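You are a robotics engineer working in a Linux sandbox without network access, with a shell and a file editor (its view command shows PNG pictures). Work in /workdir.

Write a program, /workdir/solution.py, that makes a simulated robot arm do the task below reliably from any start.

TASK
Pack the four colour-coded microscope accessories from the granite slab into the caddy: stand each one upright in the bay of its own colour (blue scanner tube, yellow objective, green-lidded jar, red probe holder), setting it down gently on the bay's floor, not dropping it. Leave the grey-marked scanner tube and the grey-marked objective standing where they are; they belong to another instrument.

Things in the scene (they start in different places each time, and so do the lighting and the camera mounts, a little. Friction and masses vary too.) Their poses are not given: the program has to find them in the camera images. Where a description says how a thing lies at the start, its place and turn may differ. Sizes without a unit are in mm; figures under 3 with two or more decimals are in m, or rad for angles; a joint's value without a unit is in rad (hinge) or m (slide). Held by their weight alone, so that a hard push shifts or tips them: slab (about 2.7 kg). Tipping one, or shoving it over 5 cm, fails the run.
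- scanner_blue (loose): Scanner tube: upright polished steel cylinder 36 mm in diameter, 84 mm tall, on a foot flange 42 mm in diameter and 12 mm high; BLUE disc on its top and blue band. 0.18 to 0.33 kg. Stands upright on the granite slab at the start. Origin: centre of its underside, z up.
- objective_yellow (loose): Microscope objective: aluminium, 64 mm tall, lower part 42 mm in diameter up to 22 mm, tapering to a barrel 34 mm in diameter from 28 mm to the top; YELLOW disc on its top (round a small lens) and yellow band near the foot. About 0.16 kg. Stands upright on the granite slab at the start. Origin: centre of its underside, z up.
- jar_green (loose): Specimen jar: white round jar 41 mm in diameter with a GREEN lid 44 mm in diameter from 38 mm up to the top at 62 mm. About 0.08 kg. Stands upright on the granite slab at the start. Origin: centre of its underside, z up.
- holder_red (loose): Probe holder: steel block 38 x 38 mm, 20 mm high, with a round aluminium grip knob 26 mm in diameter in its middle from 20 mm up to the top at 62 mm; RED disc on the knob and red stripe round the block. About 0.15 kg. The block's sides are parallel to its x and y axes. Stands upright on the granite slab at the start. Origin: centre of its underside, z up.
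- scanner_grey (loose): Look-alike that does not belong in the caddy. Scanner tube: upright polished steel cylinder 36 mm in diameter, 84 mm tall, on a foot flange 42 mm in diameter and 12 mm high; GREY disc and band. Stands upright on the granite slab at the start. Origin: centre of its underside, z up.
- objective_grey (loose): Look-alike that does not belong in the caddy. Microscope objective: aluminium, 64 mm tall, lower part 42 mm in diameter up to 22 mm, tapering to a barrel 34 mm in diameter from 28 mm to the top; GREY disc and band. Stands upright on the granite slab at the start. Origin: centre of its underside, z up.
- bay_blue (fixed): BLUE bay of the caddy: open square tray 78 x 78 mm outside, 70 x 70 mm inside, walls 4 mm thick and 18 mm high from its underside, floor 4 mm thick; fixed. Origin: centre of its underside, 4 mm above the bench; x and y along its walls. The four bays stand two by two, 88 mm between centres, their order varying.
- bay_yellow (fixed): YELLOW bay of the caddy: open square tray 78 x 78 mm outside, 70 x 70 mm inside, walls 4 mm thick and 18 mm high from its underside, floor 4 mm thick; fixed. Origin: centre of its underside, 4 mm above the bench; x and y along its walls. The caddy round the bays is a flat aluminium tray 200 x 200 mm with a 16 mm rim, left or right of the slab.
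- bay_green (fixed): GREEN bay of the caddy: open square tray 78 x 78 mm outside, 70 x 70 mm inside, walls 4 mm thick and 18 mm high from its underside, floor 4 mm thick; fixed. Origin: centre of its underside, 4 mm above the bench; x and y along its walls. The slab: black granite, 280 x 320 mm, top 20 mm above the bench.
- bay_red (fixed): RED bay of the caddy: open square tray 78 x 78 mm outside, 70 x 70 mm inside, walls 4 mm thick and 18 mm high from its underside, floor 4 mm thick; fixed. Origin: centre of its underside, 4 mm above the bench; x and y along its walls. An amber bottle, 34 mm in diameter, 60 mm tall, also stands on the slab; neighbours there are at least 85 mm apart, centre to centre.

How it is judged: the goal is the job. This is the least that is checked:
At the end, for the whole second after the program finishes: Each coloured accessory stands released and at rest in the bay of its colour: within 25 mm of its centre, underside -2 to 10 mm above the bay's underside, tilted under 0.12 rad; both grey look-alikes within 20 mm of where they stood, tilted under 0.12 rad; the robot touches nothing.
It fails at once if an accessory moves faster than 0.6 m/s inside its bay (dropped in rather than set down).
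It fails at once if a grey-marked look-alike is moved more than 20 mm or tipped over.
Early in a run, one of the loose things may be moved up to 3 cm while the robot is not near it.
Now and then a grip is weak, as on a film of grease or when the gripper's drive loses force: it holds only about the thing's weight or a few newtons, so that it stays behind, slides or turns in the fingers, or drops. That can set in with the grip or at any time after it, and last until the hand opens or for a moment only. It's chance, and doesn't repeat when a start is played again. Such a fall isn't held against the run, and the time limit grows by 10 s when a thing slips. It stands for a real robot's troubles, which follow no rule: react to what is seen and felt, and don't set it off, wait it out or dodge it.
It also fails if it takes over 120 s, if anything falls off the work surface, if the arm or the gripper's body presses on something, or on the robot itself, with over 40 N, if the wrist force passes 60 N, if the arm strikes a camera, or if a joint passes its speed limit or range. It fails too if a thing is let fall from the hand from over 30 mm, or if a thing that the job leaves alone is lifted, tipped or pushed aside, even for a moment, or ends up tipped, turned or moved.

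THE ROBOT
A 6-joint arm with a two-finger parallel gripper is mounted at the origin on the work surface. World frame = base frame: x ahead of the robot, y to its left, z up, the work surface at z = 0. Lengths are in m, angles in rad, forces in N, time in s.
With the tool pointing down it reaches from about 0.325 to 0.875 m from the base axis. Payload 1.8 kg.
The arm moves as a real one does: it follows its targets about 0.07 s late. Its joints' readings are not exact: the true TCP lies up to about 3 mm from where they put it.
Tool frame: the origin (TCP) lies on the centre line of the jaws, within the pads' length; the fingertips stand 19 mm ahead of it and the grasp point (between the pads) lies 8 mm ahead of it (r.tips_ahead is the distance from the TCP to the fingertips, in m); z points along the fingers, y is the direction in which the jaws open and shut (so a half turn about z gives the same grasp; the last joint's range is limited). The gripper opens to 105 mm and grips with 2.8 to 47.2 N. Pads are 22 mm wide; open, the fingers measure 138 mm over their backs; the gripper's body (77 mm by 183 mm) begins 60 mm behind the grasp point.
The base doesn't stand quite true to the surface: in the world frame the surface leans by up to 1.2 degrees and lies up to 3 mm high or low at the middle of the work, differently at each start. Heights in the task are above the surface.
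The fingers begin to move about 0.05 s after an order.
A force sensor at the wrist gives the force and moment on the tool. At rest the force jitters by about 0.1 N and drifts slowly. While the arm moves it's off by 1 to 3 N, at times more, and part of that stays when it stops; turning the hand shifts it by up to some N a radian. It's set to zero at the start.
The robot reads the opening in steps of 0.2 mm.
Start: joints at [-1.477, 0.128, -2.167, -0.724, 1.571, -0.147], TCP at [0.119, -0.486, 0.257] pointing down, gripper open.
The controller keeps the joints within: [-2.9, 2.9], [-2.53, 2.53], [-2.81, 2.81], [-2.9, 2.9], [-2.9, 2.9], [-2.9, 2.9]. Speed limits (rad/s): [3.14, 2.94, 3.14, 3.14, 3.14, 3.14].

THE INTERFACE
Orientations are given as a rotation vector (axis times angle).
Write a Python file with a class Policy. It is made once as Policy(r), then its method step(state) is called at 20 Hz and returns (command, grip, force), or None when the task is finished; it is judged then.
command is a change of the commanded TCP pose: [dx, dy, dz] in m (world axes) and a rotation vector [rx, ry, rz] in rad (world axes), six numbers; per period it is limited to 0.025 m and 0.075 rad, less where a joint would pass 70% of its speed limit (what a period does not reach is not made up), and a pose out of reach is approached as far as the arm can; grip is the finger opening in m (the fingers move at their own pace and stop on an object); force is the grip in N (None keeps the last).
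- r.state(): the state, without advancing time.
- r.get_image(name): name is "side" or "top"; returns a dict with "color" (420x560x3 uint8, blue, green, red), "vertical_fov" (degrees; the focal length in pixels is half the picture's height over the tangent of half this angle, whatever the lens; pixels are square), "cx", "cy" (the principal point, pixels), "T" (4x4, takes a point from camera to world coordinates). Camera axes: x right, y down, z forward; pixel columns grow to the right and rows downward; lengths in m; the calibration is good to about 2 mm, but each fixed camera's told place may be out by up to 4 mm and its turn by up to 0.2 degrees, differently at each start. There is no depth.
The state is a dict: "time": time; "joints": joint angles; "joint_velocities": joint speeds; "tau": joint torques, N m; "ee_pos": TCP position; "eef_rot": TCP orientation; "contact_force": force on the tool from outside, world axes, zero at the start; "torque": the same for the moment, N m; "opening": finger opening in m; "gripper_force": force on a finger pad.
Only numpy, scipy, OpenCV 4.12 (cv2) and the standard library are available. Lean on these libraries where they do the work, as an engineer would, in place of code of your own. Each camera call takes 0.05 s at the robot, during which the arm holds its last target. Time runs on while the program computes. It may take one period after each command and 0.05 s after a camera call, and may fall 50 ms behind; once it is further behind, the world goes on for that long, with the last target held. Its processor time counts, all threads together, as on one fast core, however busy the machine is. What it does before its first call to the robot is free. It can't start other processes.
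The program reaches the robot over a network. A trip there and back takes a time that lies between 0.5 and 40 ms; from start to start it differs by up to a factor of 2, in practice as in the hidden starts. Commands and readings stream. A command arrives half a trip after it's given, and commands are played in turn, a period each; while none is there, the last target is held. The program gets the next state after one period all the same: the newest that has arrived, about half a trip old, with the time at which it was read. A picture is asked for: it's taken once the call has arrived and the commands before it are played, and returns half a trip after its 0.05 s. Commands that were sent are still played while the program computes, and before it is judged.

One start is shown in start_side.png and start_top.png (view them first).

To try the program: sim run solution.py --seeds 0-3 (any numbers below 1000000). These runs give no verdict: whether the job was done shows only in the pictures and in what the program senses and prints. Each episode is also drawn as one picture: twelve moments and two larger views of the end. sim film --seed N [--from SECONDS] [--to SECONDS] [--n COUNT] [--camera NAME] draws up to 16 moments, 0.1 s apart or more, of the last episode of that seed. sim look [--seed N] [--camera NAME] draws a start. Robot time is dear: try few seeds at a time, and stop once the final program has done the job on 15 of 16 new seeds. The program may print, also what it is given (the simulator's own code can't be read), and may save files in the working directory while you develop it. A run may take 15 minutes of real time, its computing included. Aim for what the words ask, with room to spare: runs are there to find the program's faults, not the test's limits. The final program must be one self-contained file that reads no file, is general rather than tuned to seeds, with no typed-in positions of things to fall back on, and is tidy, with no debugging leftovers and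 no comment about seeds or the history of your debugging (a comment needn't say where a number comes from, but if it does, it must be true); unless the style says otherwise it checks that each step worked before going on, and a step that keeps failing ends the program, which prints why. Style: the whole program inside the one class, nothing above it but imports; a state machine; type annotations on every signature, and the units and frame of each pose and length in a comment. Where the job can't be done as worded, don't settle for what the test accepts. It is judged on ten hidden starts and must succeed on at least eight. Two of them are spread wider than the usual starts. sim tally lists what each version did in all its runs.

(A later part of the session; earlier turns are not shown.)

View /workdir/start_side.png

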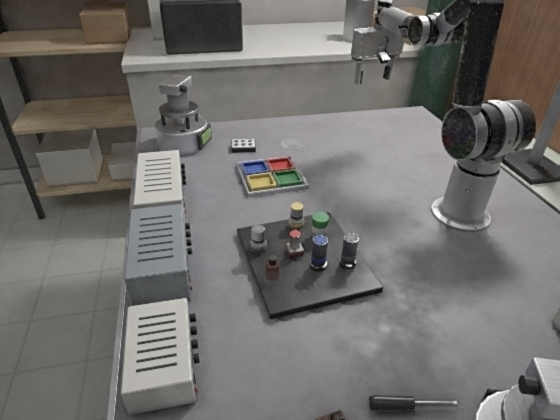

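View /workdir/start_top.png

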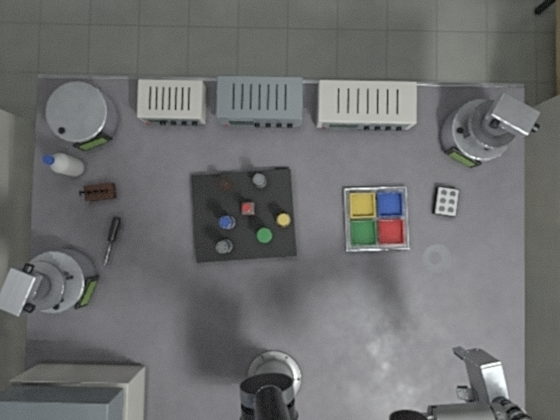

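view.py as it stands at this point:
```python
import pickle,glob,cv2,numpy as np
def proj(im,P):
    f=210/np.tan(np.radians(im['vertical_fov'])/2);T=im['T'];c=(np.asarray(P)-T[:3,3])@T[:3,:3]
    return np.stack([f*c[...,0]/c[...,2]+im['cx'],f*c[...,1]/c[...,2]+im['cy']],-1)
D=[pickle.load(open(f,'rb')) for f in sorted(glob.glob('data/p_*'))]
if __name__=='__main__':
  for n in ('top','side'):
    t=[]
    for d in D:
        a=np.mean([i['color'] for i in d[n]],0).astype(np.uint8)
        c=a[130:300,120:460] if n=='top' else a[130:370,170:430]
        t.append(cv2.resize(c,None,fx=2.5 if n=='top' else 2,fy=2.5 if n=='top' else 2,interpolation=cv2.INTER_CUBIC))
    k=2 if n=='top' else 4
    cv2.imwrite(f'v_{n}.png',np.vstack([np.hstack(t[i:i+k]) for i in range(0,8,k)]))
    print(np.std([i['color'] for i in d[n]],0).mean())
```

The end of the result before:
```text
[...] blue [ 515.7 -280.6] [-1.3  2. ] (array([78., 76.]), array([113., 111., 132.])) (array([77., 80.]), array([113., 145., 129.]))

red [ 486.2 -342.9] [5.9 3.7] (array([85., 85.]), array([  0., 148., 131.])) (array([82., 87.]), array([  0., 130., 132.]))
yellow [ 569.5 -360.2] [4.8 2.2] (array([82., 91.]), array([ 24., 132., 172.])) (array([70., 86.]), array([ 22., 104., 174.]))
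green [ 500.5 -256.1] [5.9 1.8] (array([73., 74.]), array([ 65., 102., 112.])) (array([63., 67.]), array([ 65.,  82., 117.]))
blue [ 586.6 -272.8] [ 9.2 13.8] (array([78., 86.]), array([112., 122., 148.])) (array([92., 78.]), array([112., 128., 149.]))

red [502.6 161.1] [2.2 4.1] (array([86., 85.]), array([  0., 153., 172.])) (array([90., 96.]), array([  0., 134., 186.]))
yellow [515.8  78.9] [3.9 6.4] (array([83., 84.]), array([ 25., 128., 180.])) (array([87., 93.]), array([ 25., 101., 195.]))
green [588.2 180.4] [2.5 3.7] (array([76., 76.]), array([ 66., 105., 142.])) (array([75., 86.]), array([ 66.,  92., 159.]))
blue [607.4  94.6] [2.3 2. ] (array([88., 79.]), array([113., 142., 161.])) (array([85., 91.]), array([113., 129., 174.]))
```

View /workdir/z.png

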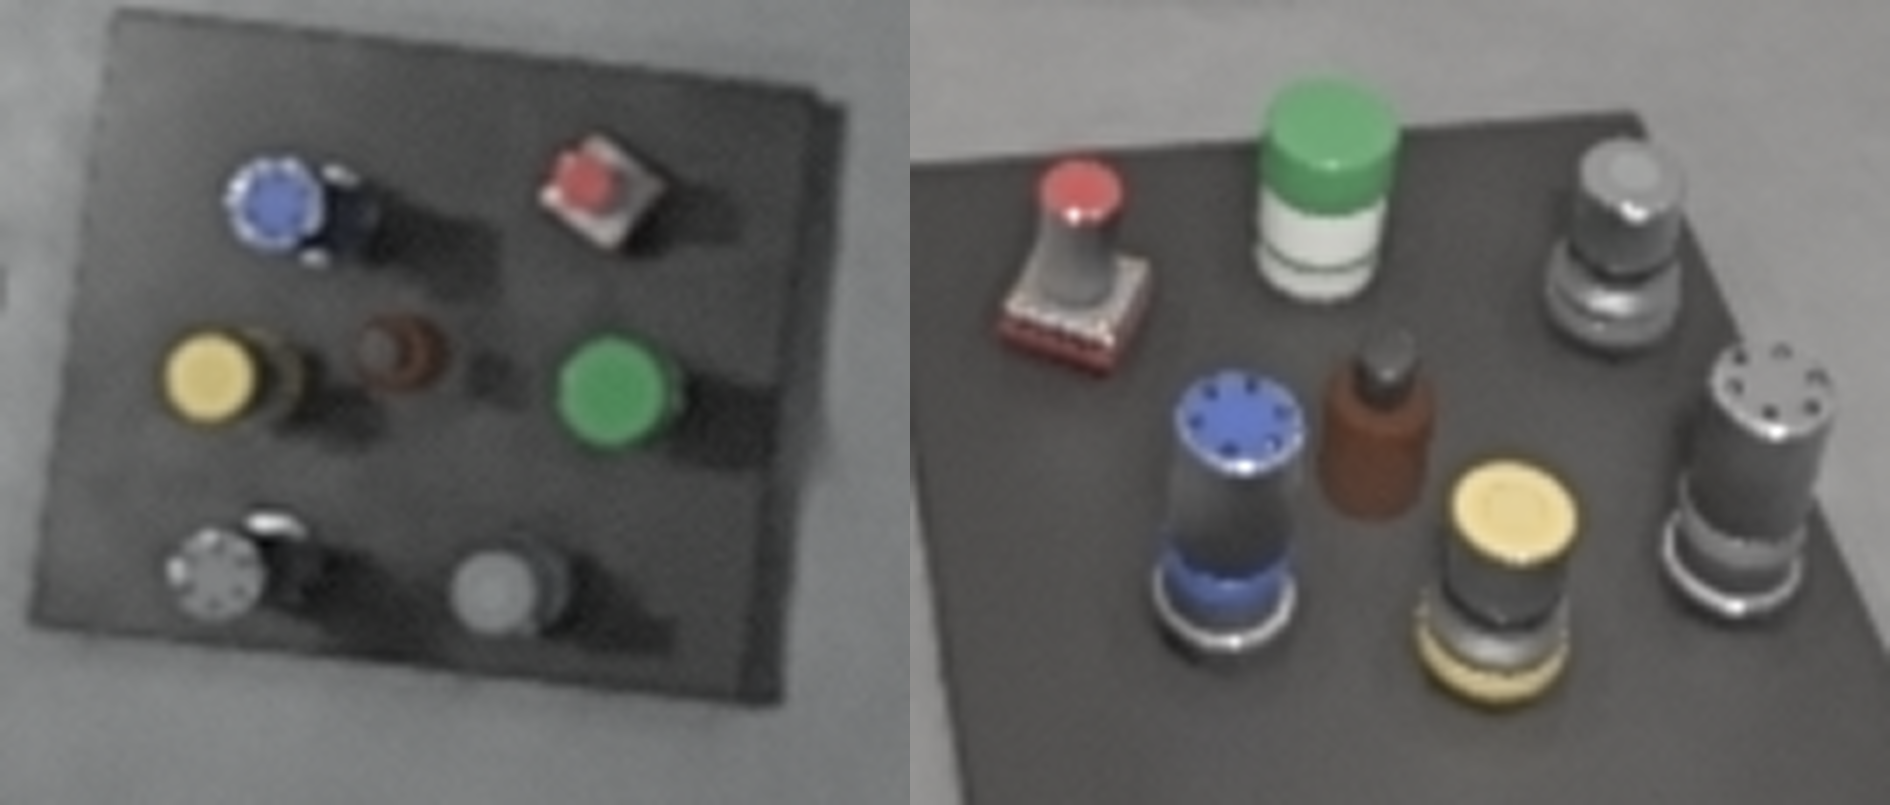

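```bash
cd /workdir; cat > per.py <<'E'
import numpy as np, cv2
from scipy import ndimage
class P:
    CELL=0.002; MAP_X=(0.2,0.9); MAP_Y=(-0.64,0.64)
    SLAB_TOP=0.02
    HUE={'blue':224.,'yellow':48.,'green':130.,'red':0.}
    HEIGHT={'blue':.084,'yellow':.064,'green':.062,'red':.062}
    DISC={'blue':.016,'yellow':.016,'green':.022,'red':.013}
    def __init__(s):
        s.grid=np.stack(np.meshgrid(np.arange(*s.MAP_X,s.CELL),np.arange(*s.MAP_Y,s.CELL),indexing='ij'),-1)
    def project(s,im,P):
        f=210/np.tan(np.radians(im['vertical_fov'])/2);T=im['T'];c=(np.asarray(P)-T[:3,3])@T[:3,:3]
        return f*c[...,:2]/c[...,2:]+[im['cx'],im['cy']]
    def plan(s,im,z,grid=None):
        g=s.grid if grid is None else grid
        uv=s.project(im,np.dstack([g,np.full(g.shape[:2],z)])).astype(np.float32)
        return cv2.remap(im['color'],uv,None,cv2.INTER_LINEAR)
    def tint(s,bgr,hue,width=22.):
        hsv=cv2.cvtColor(bgr,cv2.COLOR_BGR2HSV)
        off=np.abs((hsv[...,0]-hue+180)%360-180)
        return hsv[...,1]*hsv[...,2]*np.clip(2-2*off/(width*1.4),0,1)
    def disc(s,a,r):
        n=int(r/s.CELL)+1;d=np.hypot(*np.mgrid[-n:n+1,-n:n+1]);k=np.clip(r/s.CELL+.5-d,0,1).astype(np.float32)
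        return cv2.filter2D(a,-1,k/k.sum())
    def peak(s,a,allowed):
        i=np.unravel_index(np.argmax(np.where(allowed,a,-np.inf)),a.shape)
        return s.grid[i].copy(),float(a[i])
    def near(s,xy,r): return np.linalg.norm(s.grid-xy,axis=-1)<r
    def centroid(s,w,xy,r):
        for _ in range(3):
            m=s.near(xy,r);v=w[m];v=np.clip(v/np.percentile(v,85)-.35,0,.45)
            xy=v@s.grid[m]/v.sum()
        return xy
    def caddy(s,im):
        pl=s.plan(im,0.016);b={}
        for k,h in s.HUE.items():
            t=s.tint(pl,h);f=cv2.blur((t>18).astype(np.float32),(39,39))
            xy,v=s.peak(f,True);b[k]=s.centroid(np.minimum(t,.8*np.median(t[s.near(xy,.03)])),xy,.062)
        c=np.mean(list(b.values()),0);z=np.array([complex(*(v-c)) for v in b.values()])
        ang=np.angle(np.mean(z**4))/4
        q=.088/2**.5*np.exp(1j*(ang+np.round((np.angle(z)-ang)/(np.pi/2))*np.pi/2))
        print('caddy res',np.round(abs(q-z)*1e3,1),'scale',abs(z).mean()/abs(q).mean())
        return {k:c+[v.real,v.imag] for k,v in zip(b,q)},ang-np.pi/4
    def slab(s,im,c):
        g=cv2.GaussianBlur(s.plan(im,.02).max(-1),(0,0),1)
        bench=np.median(g[s.near(c,.3)])
        f=cv2.blur(((g<.7*bench)&(g>0)).astype(np.float32),(120,120));xy,v=s.peak(f,s.near(c,.6))
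        dark=np.median(g[s.near(xy,.12)]);bench=np.median(g[s.near(xy,.27)&~s.near(xy,.22)])
        m=(g<(dark+bench)/2).astype(np.float32)-.5
        best=(-1e9,)
        i=np.round((xy-s.grid[0,0])/s.CELL)
        for a in np.arange(0,180,2.):
            M=cv2.getRotationMatrix2D((i[1],i[0]),a,1);M[:,2]+=[130-i[1],130-i[0]]
            r=cv2.blur(cv2.warpAffine(m,M,(261,261)),(161,141))
            _,v,_,l=cv2.minMaxLoc(r[95:166,95:166])
            if v>best[0]:
                p=cv2.invertAffineTransform(M)@[l[0]+95,l[1]+95,1];best=(v,s.grid[0,0]+p[::-1]*s.CELL,-np.radians(a))
        print('slab',dark,bench,best)
        return best[1],best[2]
    def inslab(s,xy,sl,m):
        c,a=sl;d=(xy-c)@np.array([[np.cos(a),-np.sin(a)],[np.sin(a),np.cos(a)]])
        return (np.abs(d)<np.array([.14,.16])-m).all(-1)
    def items(s,im,sl):
        out={};ok=s.inslab(s.grid,sl,0.005)
        for k,h in s.HUE.items():
            pl=s.plan(im,.02+s.HEIGHT[k]);t=s.tint(pl,h);t*=pl.max(-1)/255
            xy,v=s.peak(s.disc(t,s.DISC[k]),ok);out[k]=s.centroid(t,xy,s.DISC[k]+.005);print(k,round(v),end='; ')
        free=ok.copy()
        for v in out.values(): free&=~s.near(v,.042)
        pl=s.plan(im,.02+.04);t=s.tint(pl,15.,20.)
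        xy,v=s.peak(s.disc(t,.017),free);out['bottle']=xy;free&=~s.near(xy,.042);print('bottle',round(v),round(s.peak(s.disc(t,.017),free)[1]),end='; ')
        g=s.plan(im,.094).mean(-1);eye=im['T'][:3,3]
        foot=eye[:2]+(s.grid-eye[:2])*(eye[2]-.02)/(eye[2]-.094)
        on=s.inslab(foot,sl,.006);dark=np.median(g[on]);e=np.clip(g/dark-1,0,.7).astype(np.float32)
        e=np.where(on,e,.25).astype(np.float32)
        sc=s.disc(e,.017)
        for k in ('g1','g2','x'):
            xy,v=s.peak(sc,free&s.inslab(s.grid,sl,.012));out[k]=xy;free&=~s.near(xy,.045);print(k,round(v,2),end='; ')
        print();return out
    def holder_yaw(s,im,xy):
        o=np.stack(np.meshgrid(*[np.arange(-.032,.0325,.001)]*2,indexing='ij'),-1)
        g=s.plan(im,.04,o+xy).max(-1);gx,gy=np.gradient(cv2.GaussianBlur(g,(0,0),1))
        eye=im['T'][:3,3];knob=(xy-eye[:2])*.042/(eye[2]-.082)
        r=np.linalg.norm(o,axis=-1);m=(r>.015)&(r<.03)&(np.linalg.norm(o-knob,axis=-1)>.017)
        z=(gx+1j*gy)[m];w=np.sum(z**4/(abs(z)**2+1e-6));print('yaw q',abs(w)/np.sum(abs(z)**2))
        return np.angle(w)/4
if __name__=='__main__':
    from view import D
    import time
    p=P();T=[]
    for d in D:
        im=dict(d['top'][0]);im['color']=np.mean([i['color'] for i in d['top'][:2]],0).astype(np.float32)
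        t0=time.time();b,a=p.caddy(im);sl=p.slab(im,np.mean(list(b.values()),0));t1=time.time();it=p.items(im,sl);y=p.holder_yaw(im,it['red']);print(t1-t0,time.time()-t1)
        V=cv2.resize(im['color'].astype(np.uint8),None,fx=3,fy=3,interpolation=cv2.INTER_CUBIC)
        def poly(pts,z,c): cv2.polylines(V,[np.round((p.project(im,np.c_[pts,np.full(len(pts),z)])+.5)*3-.5).astype(np.int32)],True,c,1)
        def sq(c,a,w,h): return c+np.array([[w,h],[-w,h],[-w,-h],[w,-h]])@np.array([[np.cos(a),np.sin(a)],[-np.sin(a),np.cos(a)]])
        for v in b.values(): poly(sq(v,a,.039,.039),.022,(255,255,255))
        poly(sq(*sl,.14,.16),.02,(0,255,255));poly(sq(it['red'],y,.021,.021),.04,(0,255,0))
        th=np.linspace(0,6.3,30)
        for k,v in it.items():
            if k!='x':poly(v+(p.DISC.get(k,.017)+.003)*np.c_[np.cos(th),np.sin(th)],.02+p.HEIGHT.get(k,.04 if k=='bottle' else .074),(255,0,255))
        T.append(V[450:900,345:1200])
    cv2.imwrite('z.png',np.vstack([np.hstack(T[i:i+2]) for i in range(0,8,2)]))
E
python3 per.py
```

View /workdir/z.png

```text
caddy res [1.4 0.1 1.2 0.4] scale 1.009340369195608
slab 55.8735 122.03848 (0.41198626160621643, array([ 0.532, -0.158]), np.float64(-0.0))
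blue 24; yellow 43; green 25; red 29; bottle 13 1; g1 0.69; g2 0.68; x 0.25; 
yaw q 0.6155554
0.20419979095458984 0.3067502975463867
caddy res [0.5 1.3 0.6 1.3] scale 1.0003159385002547
slab 77.59411 109.94806 (0.4035342335700989, array([ 0.54969729, -0.31254845]), np.float64(-3.036872898470133))
blue 36; yellow 42; green 26; red 39; bottle 17 3; g1 0.52; g2 0.52; x 0.25; 
yaw q 0.5033752
0.19088959693908691 0.31471872329711914
caddy res [0.5 1.2 0.6 1.2] scale 1.0009287927243742
slab 69.162025 125.97506 (0.33599960803985596, array([0.4839173 , 0.27874655]), np.float64(-0.10471975511965978))
blue 31; yellow 51; green 24; red 31; bottle 15 1; g1 0.64; g2 0.62; x 0.5; 
yaw q 0.5785798
0.1892564296722412 0.31107282638549805
caddy res [1.5 1.1 1.  0.8] scale 1.0159837005237062
slab 63.8982 121.986496 (0.4012632668018341, array([ 0.45082821, -0.16803989]), np.float64(-3.001966313430247))
blue 32; yellow 44; green 20; red 33; bottle 11 0; g1 0.65; g2 0.64; x 0.24; 
yaw q 0.6476863
0.20570087432861328 0.30216073989868164
caddy res [1.7 0.7 1.2 0.4] scale 1.0097604598092371
slab 57.339615 118.414375 (0.4005144238471985, array([ 0.5006162 , -0.19527764]), np.float64(-0.03490658503988659))
blue 31; yellow 46; green 26; red 31; bottle 10 2; g1 0.67; g2 0.63; x 0.29; 
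yaw q 0.5806047
0.18747234344482422 0.2938523292541504
caddy res [1.2 0.9 1.4 0.8] scale 1.0168411577530616
slab 63.467342 119.908844 (0.39163726568222046, array([0.55526978, 0.14474586]), np.float64(-0.03490658503988659))
blue 31; yellow 46; green 25; red 34; bottle 12 1; g1 0.67; g2 0.67; x 0.25; 
yaw q 0.6058594
0.18892407417297363 0.2994883060455322
caddy res [0.8 1.3 0.6 1.1] scale 1.0019564255930649
slab 49.037926 122.23337 (0.40362587571144104, array([0.54799708, 0.09778202]), np.float64(-0.10471975511965978))
blue 32; yellow 38; green 21; red 24; bottle 16 1; g1 0.67; g2 0.64; x 0.24; 
yaw q 0.53757244
0.18766379356384277 0.30187010765075684
caddy res [0.6 1.  1.1 1.1] scale 1.0076833457292818
slab 56.327305 122.06174 (0.4003438949584961, array([ 0.5414303 , -0.27158646]), np.float64(-0.06981317007977318))
blue 35; yellow 45; green 25; red 39; bottle 14 1; g1 0.67; g2 0.64; x 0.25; 
yaw q 0.6583936
0.18734240531921387 0.29835939407348633
```

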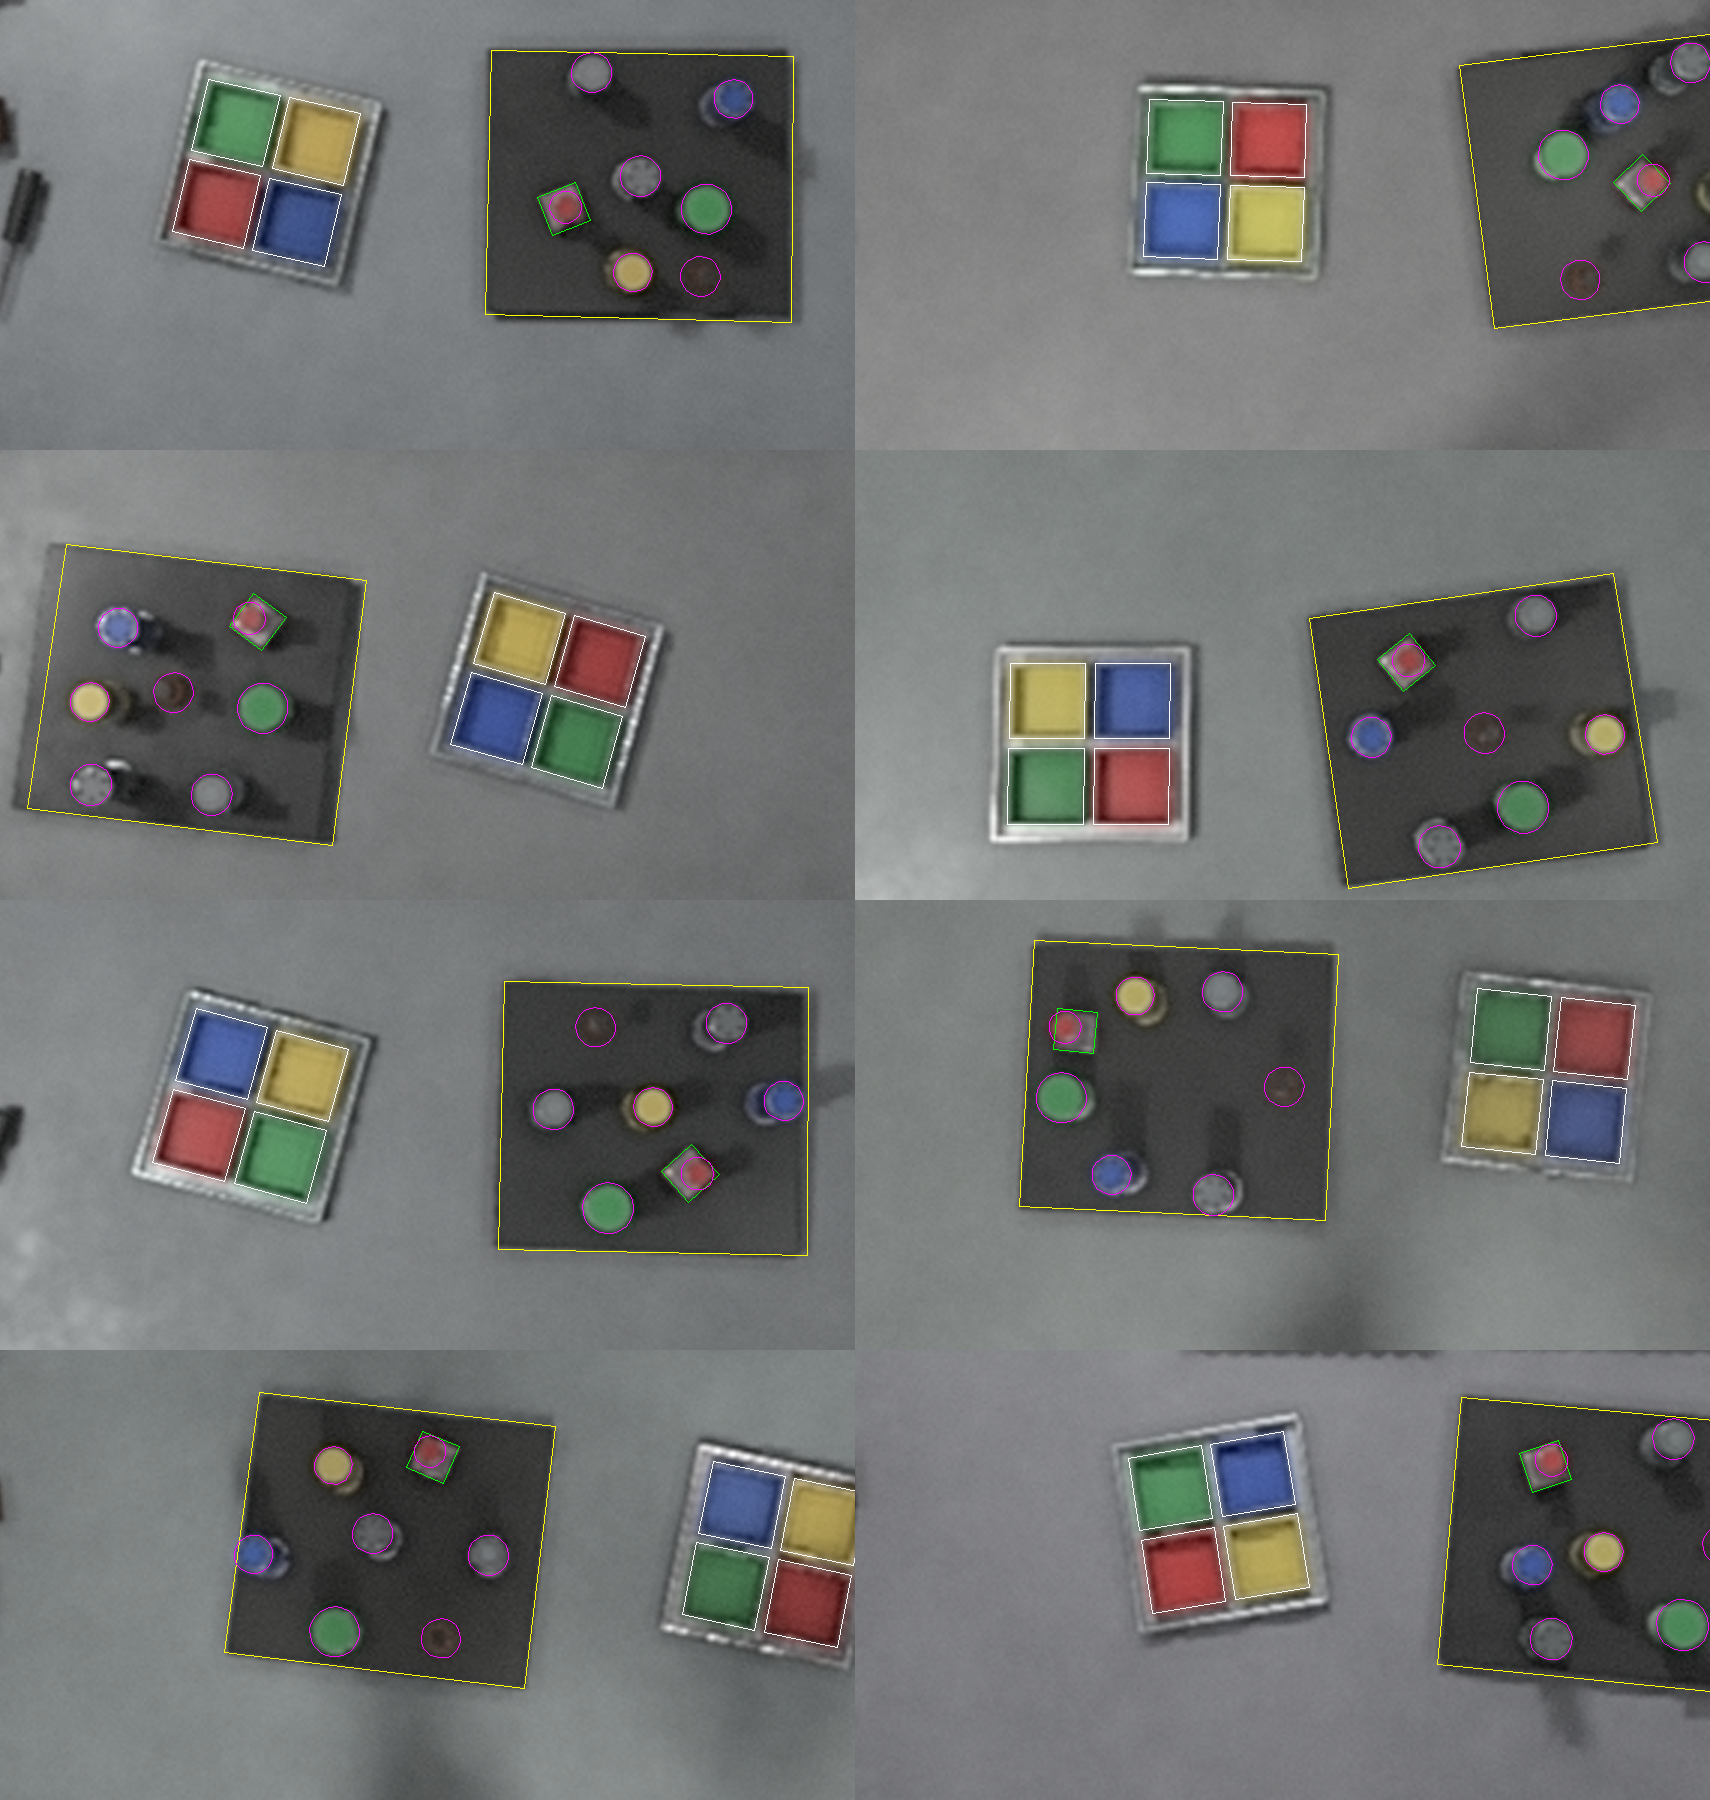

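```bash
cd /workdir; cat > solution.py <<'E'
from __future__ import annotations

from collections.abc import Callable, Generator
from typing import Any

import cv2
import numpy as np
from scipy import ndimage
from scipy.spatial.transform import Rotation


class Policy:
    PERIOD = 0.05
    COLOURS = ("blue", "yellow", "green", "red")
    HUE = {"blue": 224.0, "yellow": 48.0, "green": 130.0, "red": 0.0}
    HEIGHT = {"blue": 0.084, "yellow": 0.064, "green": 0.062, "red": 0.062,
              "bottle": 0.060, "grey 1": 0.084, "grey 2": 0.084}
    DISC = {"blue": 0.016, "yellow": 0.016, "green": 0.022, "red": 0.013}
    WIDTH = {"blue": 0.036, "yellow": 0.034, "green": 0.044, "red": 0.026}
    GRIP_HEIGHT = {"blue": 0.062, "yellow": 0.046, "green": 0.046, "red": 0.045}
    SLAB_TOP = 0.020
    SLAB_HALF = np.array([0.14, 0.16])
    BAY_FLOOR = 0.008
    BAY_PITCH = 0.088
    GRASP_AHEAD = 0.008
    TRAVEL_Z = 0.170
    GRIP_FORCE = 22.0
    CELL = 0.002

    def __init__(self, r: Any) -> None:
        self.r = r
        axes = np.arange(0.2, 0.9, self.CELL), np.arange(-0.64, 0.64, self.CELL)
        self.grid = np.stack(np.meshgrid(*axes, indexing="ij"), -1)
        self.now = {}
        self.pos = None
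        self.opening = 0.105
        self.packed = set()
        self.bays = {}
        self.things = {}
        self.name = "start"
        self.action = self.start()

    def step(self, state: dict) -> tuple | None:
        self.now = state
        if self.pos is None:
            self.pos, self.rot = state["ee_pos"].copy(), Rotation.from_rotvec(state["eef_rot"])
        pos, rot = self.pos.copy(), self.rot
        while True:
            try:
                next(self.action)
                break
            except StopIteration as end:
                if end.value is None:
                    return None
                self.name = end.value.__name__
                self.action = end.value()
        return np.r_[self.pos - pos, (self.rot * rot.inv()).as_rotvec()], self.opening, self.GRIP_FORCE

    def start(self):
        top = self.picture("top", 2)
        self.find_caddy(top)
        self.find_slab(top)
        yield
        return self.survey

    def survey(self):
        yield from self.transit(self.lookout, self.down(np.arctan2(self.lookout[1], self.lookout[0])))
        yield from self.settle()
        self.top = self.picture("top", 2)
        self.side = self.picture("side", 2)
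        todo = [c for c in self.COLOURS if c not in self.packed]
        if not todo:
            return None
        self.find_things(self.top, todo)
        plans = {c: self.plan_route(c) for c in todo}
        self.item = min(todo, key=lambda c: plans[c][0])
        self.route = plans[self.item][1]
        print(self.now["time"], self.item, self.things[self.item], self.route[:, 2].max())
        yield
        return self.approach

    def approach(self):
        c = self.item
        xy = self.things[c]
        self.choose_yaws()
        self.opening = self.WIDTH[c] + 0.034
        yield from self.transit(np.r_[xy, self.TRAVEL_Z], self.down(self.pick_yaw))
        yield from self.settle()
        self.picture("side", 1); self.picture("top", 1)
        yield
        return self.grasp

    def grasp(self):
        c = self.item
        z = self.SLAB_TOP + self.GRIP_HEIGHT[c] + self.GRASP_AHEAD
        yield from self.follow([np.r_[self.pos[:2], z]], self.rot, 0.10)
        yield from self.settle()
        while self.opening > self.WIDTH[c] - 0.004:
            self.opening -= 0.002
            yield
        self.opening = 0.0
        yield from self.wait(0.4)
        self.picture("side", 1)
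        yield
        return self.carry

    def carry(self):
        c = self.item
        route = self.route + [0, 0, self.GRIP_HEIGHT[c] + self.GRASP_AHEAD]
        lost = lambda: self.now["opening"] < self.WIDTH[c] - 0.008
        yield from self.follow(route[:1], self.rot, 0.10, lost)
        yield from self.wait(0.2)
        if not lost():
            yield from self.follow(route, self.down(self.place_yaw), 0.15, lost)
        if lost():
            print("LOST", c, self.now["time"])
            self.opening = 0.07
            yield from self.wait(0.3)
            yield from self.follow([np.r_[self.pos[:2], max(self.TRAVEL_Z, self.pos[2])]], self.rot, 0.15)
            return self.survey
        return self.set_down

    def set_down(self):
        c = self.item
        yield from self.settle()
        self.picture("side", 1)
        yield from self.wait(0.1)
        z = self.BAY_FLOOR + self.GRIP_HEIGHT[c] + self.GRASP_AHEAD
        past = [self.now["contact_force"][2]] * 8
        while self.pos[2] > z - 0.015:
            self.pos[2] -= (0.025 if self.pos[2] > z + 0.010 else 0.012) * self.PERIOD
            yield
            past.append(self.now["contact_force"][2])
            if past[-1] - np.median(past[-9:-3]) > 4:
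                break
        print("contact", c, self.now["ee_pos"][2] - z, past[-1] - past[0])
        self.pos[2] = self.now["ee_pos"][2]
        yield from self.wait(0.3)
        return self.release

    def release(self):
        c = self.item
        self.opening = self.WIDTH[c] + 0.026
        yield from self.wait(0.5)
        yield from self.follow([np.r_[self.pos[:2], self.TRAVEL_Z]], self.rot, 0.15)
        self.packed.add(c)
        self.things[c] = self.bays[c]
        return self.survey

    # motion
    def down(self, yaw):
        return Rotation.from_euler("xz", [np.pi, yaw])

    def wait(self, seconds):
        for _ in range(round(seconds / self.PERIOD)):
            yield

    def settle(self):
        yield from self.wait(0.25)

    def follow(self, points, rot, speed, stop=lambda: False):
        path = np.vstack([self.pos, points])
        along = np.r_[0, np.cumsum(np.linalg.norm(np.diff(path, axis=0), axis=1) + 1e-9)]
        start, turn = self.rot, (rot * self.rot.inv()).as_rotvec()
        cruise = max(1, int(np.ceil(max(along[-1] / speed, np.linalg.norm(turn) / 1.1) / self.PERIOD)))
        pace = np.convolve(np.ones(cruise), np.hanning(10)[1:-1])
        for share in np.cumsum(pace) / pace.sum():
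            self.pos = np.array([np.interp(share * along[-1], along, axis) for axis in path.T])
            self.rot = Rotation.from_rotvec(share * turn) * start
            yield
            if stop():
                return False
        return True

    def transit(self, goal, rot):
        ends = [(np.hypot(p[0], p[1]), np.arctan2(p[1], p[0]), p[2]) for p in (self.pos, goal)]
        radius, bearing, z = np.linspace(*ends, 30).T
        yield from self.follow(np.c_[radius * np.cos(bearing), radius * np.sin(bearing), z], rot, 0.35)

    # planning
    def plan_route(self, c):
        start, goal = self.things[c], self.bays[c]
        others = [k for k in self.things if k != c]
        centres = np.array([self.things[k] for k in others])
        tops = np.array([self.HEIGHT[k] + (self.BAY_FLOOR if k in self.packed else self.SLAB_TOP) for k in others])
        angles = np.arange(12) * np.pi / 6
        ring = np.c_[np.cos(angles), np.sin(angles)]
        handles = np.vstack([[0, 0], 0.12 * ring, 0.26 * ring])
        t = np.linspace(0, 1, 50)[:, None]
        curves = ((1 - t) ** 3 * start + t ** 3 * goal
                  + 3 * t * (1 - t) ** 2 * (start + handles)[:, None, None]
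                  + 3 * t * t * (1 - t) * (goal + handles)[None, :, None]).reshape(-1, len(t), 2)
        gaps = np.linalg.norm(curves[:, :, None] - centres, axis=-1)
        low = self.SLAB_TOP + 0.028
        height = np.where(gaps < 0.074, tops + 0.028, low).max(-1)
        overhead = np.clip(1 - gaps / 0.074, 0, 1).sum(-1)
        reach = np.linalg.norm(curves, axis=-1)
        outside = (reach < 0.35) | (reach > 0.78) | (curves[..., 0] > max(start[0], goal[0], 0.68) + 0.001)
        steps = np.linalg.norm(np.gradient(curves, axis=1), axis=-1)
        cost = (steps * (1 + 25 * (height - low) + 25 * overhead + 100 * outside)).sum(-1)
        best = int(np.argmin(cost))
        along = np.cumsum(steps[best])
        apart = np.clip(np.abs(along[:, None] - along) - 0.015, 0, None)
        return cost[best], np.c_[curves[best], (height[best] - 1.5 * apart).max(-1)]

    def finger_room(self, xy, yaws, c):
        centres = np.array([v for k, v in self.things.items() if k != c]) - xy
        jaw = np.c_[-np.sin(yaws), np.cos(yaws)]
        lengthwise = np.abs(centres @ jaw.T) - (self.WIDTH[c] / 2 + 0.035)
        sideways = np.abs(centres @ np.c_[np.cos(yaws), np.sin(yaws)].T) - 0.013
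        return np.hypot(lengthwise.clip(0), sideways.clip(0)).min(0) - 0.022

    def choose_yaws(self):
        c = self.item
        xy, bay = self.things[c], self.bays[c]
        turns = np.radians(np.arange(-90, 91, 5))
        yaws = np.arctan2(xy[1], xy[0]) + turns
        self.pick_yaw = yaws[np.argmax(np.minimum(self.finger_room(xy, yaws, c), 0.035) - 0.004 * np.abs(turns))]
        if c == "red":
            yaws = self.pick_yaw + self.caddy_yaw - self.find_holder_yaw(self.top, xy) + np.arange(-4, 5) * np.pi / 2
            yaws = yaws[np.abs(yaws - np.arctan2(bay[1], bay[0])) < 1.7]
        else:
            yaws = np.arctan2(bay[1], bay[0]) + turns
        self.place_yaw = yaws[np.argmax(np.minimum(self.finger_room(bay, yaws, c), 0.025) - 0.01 * np.abs(yaws - self.pick_yaw))]

    # vision
    def picture(self, camera, frames):
        shots = [self.r.get_image(camera) for _ in range(frames)]
        return {**shots[0], "color": np.mean([s["color"] for s in shots], 0, dtype=np.float32)}

    def project(self, view, points):
        focal = view["color"].shape[0] / 2 / np.tan(np.radians(view["vertical_fov"]) / 2)
        local = (points - view["T"][:3, 3]) @ view["T"][:3, :3]
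        return focal * local[..., :2] / local[..., 2:] + [view["cx"], view["cy"]]

    def plan_view(self, view, z, grid=None):
        grid = self.grid if grid is None else grid
        pixels = self.project(view, np.dstack([grid, np.full(grid.shape[:2], z)]))
        return cv2.remap(view["color"], pixels.astype(np.float32), None, cv2.INTER_LINEAR)

    def tint(self, bgr, hue):
        hsv = cv2.cvtColor(bgr, cv2.COLOR_BGR2HSV)
        off = np.abs((hsv[..., 0] - hue + 180) % 360 - 180)
        return hsv[..., 1] * hsv[..., 2] * np.clip(2 - off / 15, 0, 1)

    def disc_mean(self, image, radius):
        n = int(radius / self.CELL) + 1
        kernel = np.clip(radius / self.CELL + 0.5 - np.hypot(*np.mgrid[-n:n + 1, -n:n + 1]), 0, 1)
        return cv2.filter2D(image, -1, kernel / kernel.sum())

    def peak(self, score, allowed):
        cell = np.unravel_index(np.argmax(np.where(allowed, score, -np.inf)), score.shape)
        return self.grid[cell].copy(), float(score[cell])

    def near(self, xy, radius):
        return (self.grid[:, :1, 0] - xy[0]) ** 2 + (self.grid[:1, :, 1] - xy[1]) ** 2 < radius ** 2

    def centroid(self, image, xy, radius):
        for _ in range(3):
            inside = self.near(xy, radius)
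            weight = np.clip(image[inside] / np.percentile(image[inside], 85) - 0.35, 0, 0.45)
            xy = weight @ self.grid[inside] / weight.sum()
        return xy

    def find_caddy(self, view):
        plan, seen = self.plan_view(view, 0.016), []
        for c in self.COLOURS:
            tint = self.tint(plan, self.HUE[c])
            xy, _ = self.peak(cv2.blur((tint > 18).astype(np.float32), (39, 39)), True)
            seen.append(self.centroid(np.minimum(tint, 0.8 * np.median(tint[self.near(xy, 0.03)])), xy, 0.062))
        self.caddy = np.mean(seen, 0)
        spokes = (seen - self.caddy) @ [1, 1j]
        diagonal = np.angle(np.mean(spokes ** 4)) / 4
        quarters = np.round((np.angle(spokes) - diagonal) / (np.pi / 2))
        fitted = self.BAY_PITCH / np.sqrt(2) * np.exp(1j * (diagonal + quarters * np.pi / 2))
        self.bays = {c: self.caddy + [s.real, s.imag] for c, s in zip(self.COLOURS, fitted)}
        self.caddy_yaw = diagonal - np.pi / 4
        self.lookout = np.array([0.23, np.copysign(0.28, self.caddy[1]), 0.21])

    def find_slab(self, view):
        grey = cv2.GaussianBlur(self.plan_view(view, self.SLAB_TOP).max(-1), (0, 0), 1)
        dark = (grey < 0.75 * np.median(grey[self.near(self.caddy, 0.3)])) & (grey > 0)
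        rough, _ = self.peak(cv2.blur(dark.astype(np.float32), (120, 120)), self.near(self.caddy, 0.6))
        centre = ((rough - self.grid[0, 0]) / self.CELL)[::-1]
        h, w = np.round(self.SLAB_HALF / self.CELL).astype(int)
        outline = np.zeros((2 * h + 5, 2 * w + 5), np.float32)
        best = -np.inf
        shade = np.log(grey + 1)
        for angle in np.arange(0, 180, 1.5):
            warp = cv2.getRotationMatrix2D(tuple(centre), angle, 1)
            warp[:, 2] += 130 - centre
            turned = cv2.warpAffine(shade, warp, (261, 261))
            down = cv2.blur(np.clip(cv2.Sobel(turned, -1, 0, 1) / 8, -0.05, 0.05), (2 * w + 1, 1))
            across = cv2.blur(np.clip(cv2.Sobel(turned, -1, 1, 0) / 8, -0.05, 0.05), (1, 2 * h + 1))
            i, j = np.ogrid[90:171, 90:171]
            score = down[i + h, j] - down[i - h, j] + across[i, j + w] - across[i, j - w]
            _, value, _, spot = cv2.minMaxLoc(score)
            if value > best:
                cell = cv2.invertAffineTransform(warp) @ [spot[0] + 90, spot[1] + 90, 1]
                best, self.slab, self.slab_yaw = value, self.grid[0, 0] + cell[::-1] * self.CELL, -np.radians(angle)
        return best

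    def on_slab(self, xy, margin):
        cos, sin = np.cos(self.slab_yaw), np.sin(self.slab_yaw)
        return (np.abs((xy - self.slab) @ [[cos, -sin], [sin, cos]]) < self.SLAB_HALF - margin).all(-1)

    def find_things(self, view, todo):
        free = self.on_slab(self.grid, 0.005)
        for c in todo:
            plan = self.plan_view(view, self.SLAB_TOP + self.HEIGHT[c])
            tint = self.tint(plan, self.HUE[c]) * plan.max(-1) / 255
            xy, _ = self.peak(self.disc_mean(tint, self.DISC[c]), free)
            self.things[c] = self.centroid(tint, xy, self.DISC[c] + 0.005)
        for c in todo:
            free &= ~self.near(self.things[c], 0.042)
        amber = self.disc_mean(self.tint(self.plan_view(view, self.SLAB_TOP + 0.04), 15.0), 0.017)
        self.things["bottle"], _ = self.peak(amber, free)
        free &= ~self.near(self.things["bottle"], 0.042)
        shade = cv2.GaussianBlur(np.log(self.plan_view(view, self.SLAB_TOP + 0.074).mean(-1) + 1), (0, 0), 1)
        slope = np.array(np.gradient(shade))
        slope /= np.maximum(np.linalg.norm(slope, axis=0), 0.04)
        offset = np.mgrid[-12:13, -12:13]
        distance = np.maximum(np.hypot(*offset), 1)
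        ring = np.exp(-((distance - 0.017 / self.CELL) / 1.2) ** 2)
        roundness = -sum(cv2.filter2D(s, -1, o / distance * ring / ring.sum()) for s, o in zip(slope, offset))
        self.dbg = []
        for k in ("grey 1", "grey 2", "x"):
            xy, v = self.peak(roundness, free); self.dbg.append(v)
            if k != "x": self.things[k] = xy
            free &= ~self.near(xy, 0.042)

    def find_holder_yaw(self, view, xy):
        offsets = np.stack(np.meshgrid(*[np.linspace(-0.032, 0.032, 65)] * 2, indexing="ij"), -1)
        grey = self.plan_view(view, self.SLAB_TOP + 0.02, xy + offsets).max(-1)
        gx, gy = np.gradient(cv2.GaussianBlur(grey, (0, 0), 1))
        eye = view["T"][:3, 3]
        knob = (xy - eye[:2]) * 0.042 / (eye[2] - 0.082)
        radius = np.linalg.norm(offsets, axis=-1)
        edges = (gx + 1j * gy)[(radius > 0.015) & (radius < 0.03) & (np.linalg.norm(offsets - knob, axis=-1) > 0.017)]
        return np.angle(np.sum(edges ** 4 / (np.abs(edges) ** 2 + 1e-6))) / 4
E
cat > wrap.txt <<'E'


import pickle as _pk, time as _tm
_Base = Policy
class _R:
    def __init__(s, r, o): s.r=r; s.o=o; s.tips_ahead=r.tips_ahead
    def state(s): return s.r.state()
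    def get_image(s, n):
        im=s.r.get_image(n); s.o._im.append((s.o.now['time'], s.o.name, n, im)); return im
class Policy(_Base):
    def __init__(s, r):
        s._im=[]; s._log=[]; s._id='%d'%(_tm.time_ns()//1000%10**10); super().__init__(_R(r,s)); print('log',s._id)
    def step(s, st):
        out=None
        try:
            out=super().step(st)
            s._log.append((s.name, getattr(s,'item',None), st, s.pos.copy(), s.opening))
            if st['time']>150: out=None
        finally:
            if out is None: _pk.dump({'log':s._log,'im':s._im,'bays':s.bays},open('data/r_%s.pkl'%s._id,'wb'))
        return out
E
cat > t.py <<'E'
from view import D
from solution import *
import time
for d in D:
    p=Policy(None);im=dict(d['top'][0]);im['color']=np.mean([i['color'] for i in d['top'][:2]],0).astype(np.float32)
    t=time.time();p.find_caddy(im);b=p.find_slab(im);t1=time.time();p.find_things(im,p.COLOURS);t2=time.time();pl=[p.plan_route(c) for c in p.COLOURS]
    print(round(b,3),p.slab.round(3),np.round(p.dbg,2),[(round(a,2),r[:,2].max().round(3)) for a,r in pl],np.round([t1-t,t2-t1,time.time()-t2],2))
E
python3 t.py; cat solution.py wrap.txt > dev.py; sim run dev.py --seeds 0-3
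```

```text
0.2 [ 0.535 -0.155] [0.95 0.85 0.48] [(np.float64(1.58), np.float64(0.132)), (np.float64(0.4), np.float64(0.108)), (np.float64(2.56), np.float64(0.132)), (np.float64(0.37), np.float64(0.048))] [0.24 0.25 0.05]
0.2 [ 0.551 -0.309] [0.98 0.97 0.48] [(np.float64(0.51), np.float64(0.11)), (np.float64(1.36), np.float64(0.132)), (np.float64(0.4), np.float64(0.132)), (np.float64(0.95), np.float64(0.11))] [0.22 0.19 0.04]
0.152 [0.482 0.279] [0.99 0.87 0.54] [(np.float64(0.48), np.float64(0.048)), (np.float64(0.73), np.float64(0.132)), (np.float64(0.32), np.float64(0.048)), (np.float64(0.36), np.float64(0.048))] [0.16 0.2  0.04]
0.199 [ 0.45  -0.165] [0.98 0.69 0.48] [(np.float64(0.25), np.float64(0.048)), (np.float64(1.94), np.float64(0.132)), (np.float64(1.74), np.float64(0.132)), (np.float64(0.33), np.float64(0.048))] [0.16 0.2  0.04]
0.189 [ 0.5   -0.191] [0.98 0.92 0.51] [(np.float64(1.24), np.float64(0.132)), (np.float64(1.45), np.float64(0.132)), (np.float64(0.34), np.float64(0.048)), (np.float64(0.72), np.float64(0.11))] [0.21 0.23 0.04]
0.199 [0.553 0.147] [0.98 0.74 0.39] [(np.float64(0.59), np.float64(0.048)), (np.float64(1.06), np.float64(0.132)), (np.float64(1.54), np.float64(0.132)), (np.float64(1.93), np.float64(0.112))] [0.18 0.23 0.04]
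0.198 [0.546 0.098] [0.96 0.92 0.43] [(np.float64(1.17), np.float64(0.11)), (np.float64(1.58), np.float64(0.11)), (np.float64(0.49), np.float64(0.048)), (np.float64(0.42), np.float64(0.048))] [0.19 0.23 0.04]
0.199 [ 0.544 -0.269] [0.97 0.95 0.62] [(np.float64(0.3), np.float64(0.132)), (np.float64(1.25), np.float64(0.132)), (np.float64(0.64), np.float64(0.048)), (np.float64(0.39), np.float64(0.048))] [0.2  0.23 0.04]
seed 0: ran (71.62 s, 0.55 s of it while the program computed)
  peaks (forces smoothed over 0.04 s; joint_speed as a share of its limit): {'wrist_N': 13.08, 'joint_speed': 0.3}
  printed:
    log 4597458913
    3.75 blue [ 0.44533174 -0.05312327] 0.048
    contact blue 0.0036135824620646684 6.101198654119695
    17.675 red [ 0.51971989 -0.09049615] 0.048
    contact red 0.0035181085841022586 4.526506910361144
    33.1833 yellow [ 0.44635665 -0.28081364] 0.132
    contact yellow 0.007064524982535847 7.651163412594146
    51.9667 green [ 0.37636564 -0.20041653] 0.132
    contact green 0.006281438207617479 5.4826332521072745
seed 1: ran (74.64 s, 0.62 s of it while the program computed)
  peaks (forces smoothed over 0.04 s; joint_speed as a share of its limit): {'wrist_N': 10.36, 'joint_speed': 0.37}
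  printed:
    log 4597457695
    3.725 green [ 0.56970967 -0.23451858] 0.132
    contact green 2.0231682688387487e-05 6.638106948734653
    21.925 red [ 0.54251752 -0.32362671] 0.048
    contact red -0.00043663510642891895 7.151050823088864
    38.7417 blue [ 0.61708411 -0.28753572] 0.048
    contact blue 0.000949061576222196 6.062241818806878
    55.5583 yellow [ 0.53173823 -0.4072018 ] 0.048
    contact yellow 0.002854313977455919 5.7497808800411425
seed 2: ran (71.03 s, 0.62 s of it while the program computed)
  peaks (forces smoothed over 0.04 s; joint_speed as a share of its limit): {'wrist_N': 11.79, 'joint_speed': 0.29}
  printed:
    log 4597484170
    1.6083 green [0.46939195 0.19908954] 0.048
    contact green -0.003457170363887832 4.701745807887779
    17.7333 red [0.55884858 0.21512335] 0.048
    contact red -0.003975561756144615 7.2941081801847165
    34.5917 blue [0.54564983 0.33832711] 0.048
    contact blue -0.004599301615960227 8.844733048477519
    51.4667 yellow [0.47295274 0.36991741] 0.048
    contact yellow -0.00456121550093537 8.161156974890366
seed 3: ran (84.89 s, 0.59 s of it while the program computed)
  peaks (forces smoothed over 0.04 s; joint_speed as a share of its limit): {'wrist_N': 10.09, 'joint_speed': 0.28}
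  printed:
    log 4597622910
    3.6667 red [ 0.50408207 -0.07734557] 0.048
    contact red 0.003034384286916589 6.027242520139584
    20.2083 yellow [ 0.44068354 -0.14519992] 0.108
    contact yellow 0.005420726972211909 4.580185607804825
    37.0 blue [ 0.61326032 -0.23875901] 0.132
    contact blue 0.0005227578765474583 5.574349775665997
    54.7167 green [ 0.50534502 -0.21736169] 0.132
    LOST green 61.425
    64.925 green [ 0.50611414 -0.21815213] 0.132
    contact green 0.0050416913037486105 6.691985293763026
seed 0 drawn, picture: /workdir/pics/film_12_0.png
seed 1 drawn, picture: /workdir/pics/film_12_1.png
seed 2 drawn, picture: /workdir/pics/film_12_2.png
seed 3 drawn, picture: /workdir/pics/film_12_3.png
4 run
```

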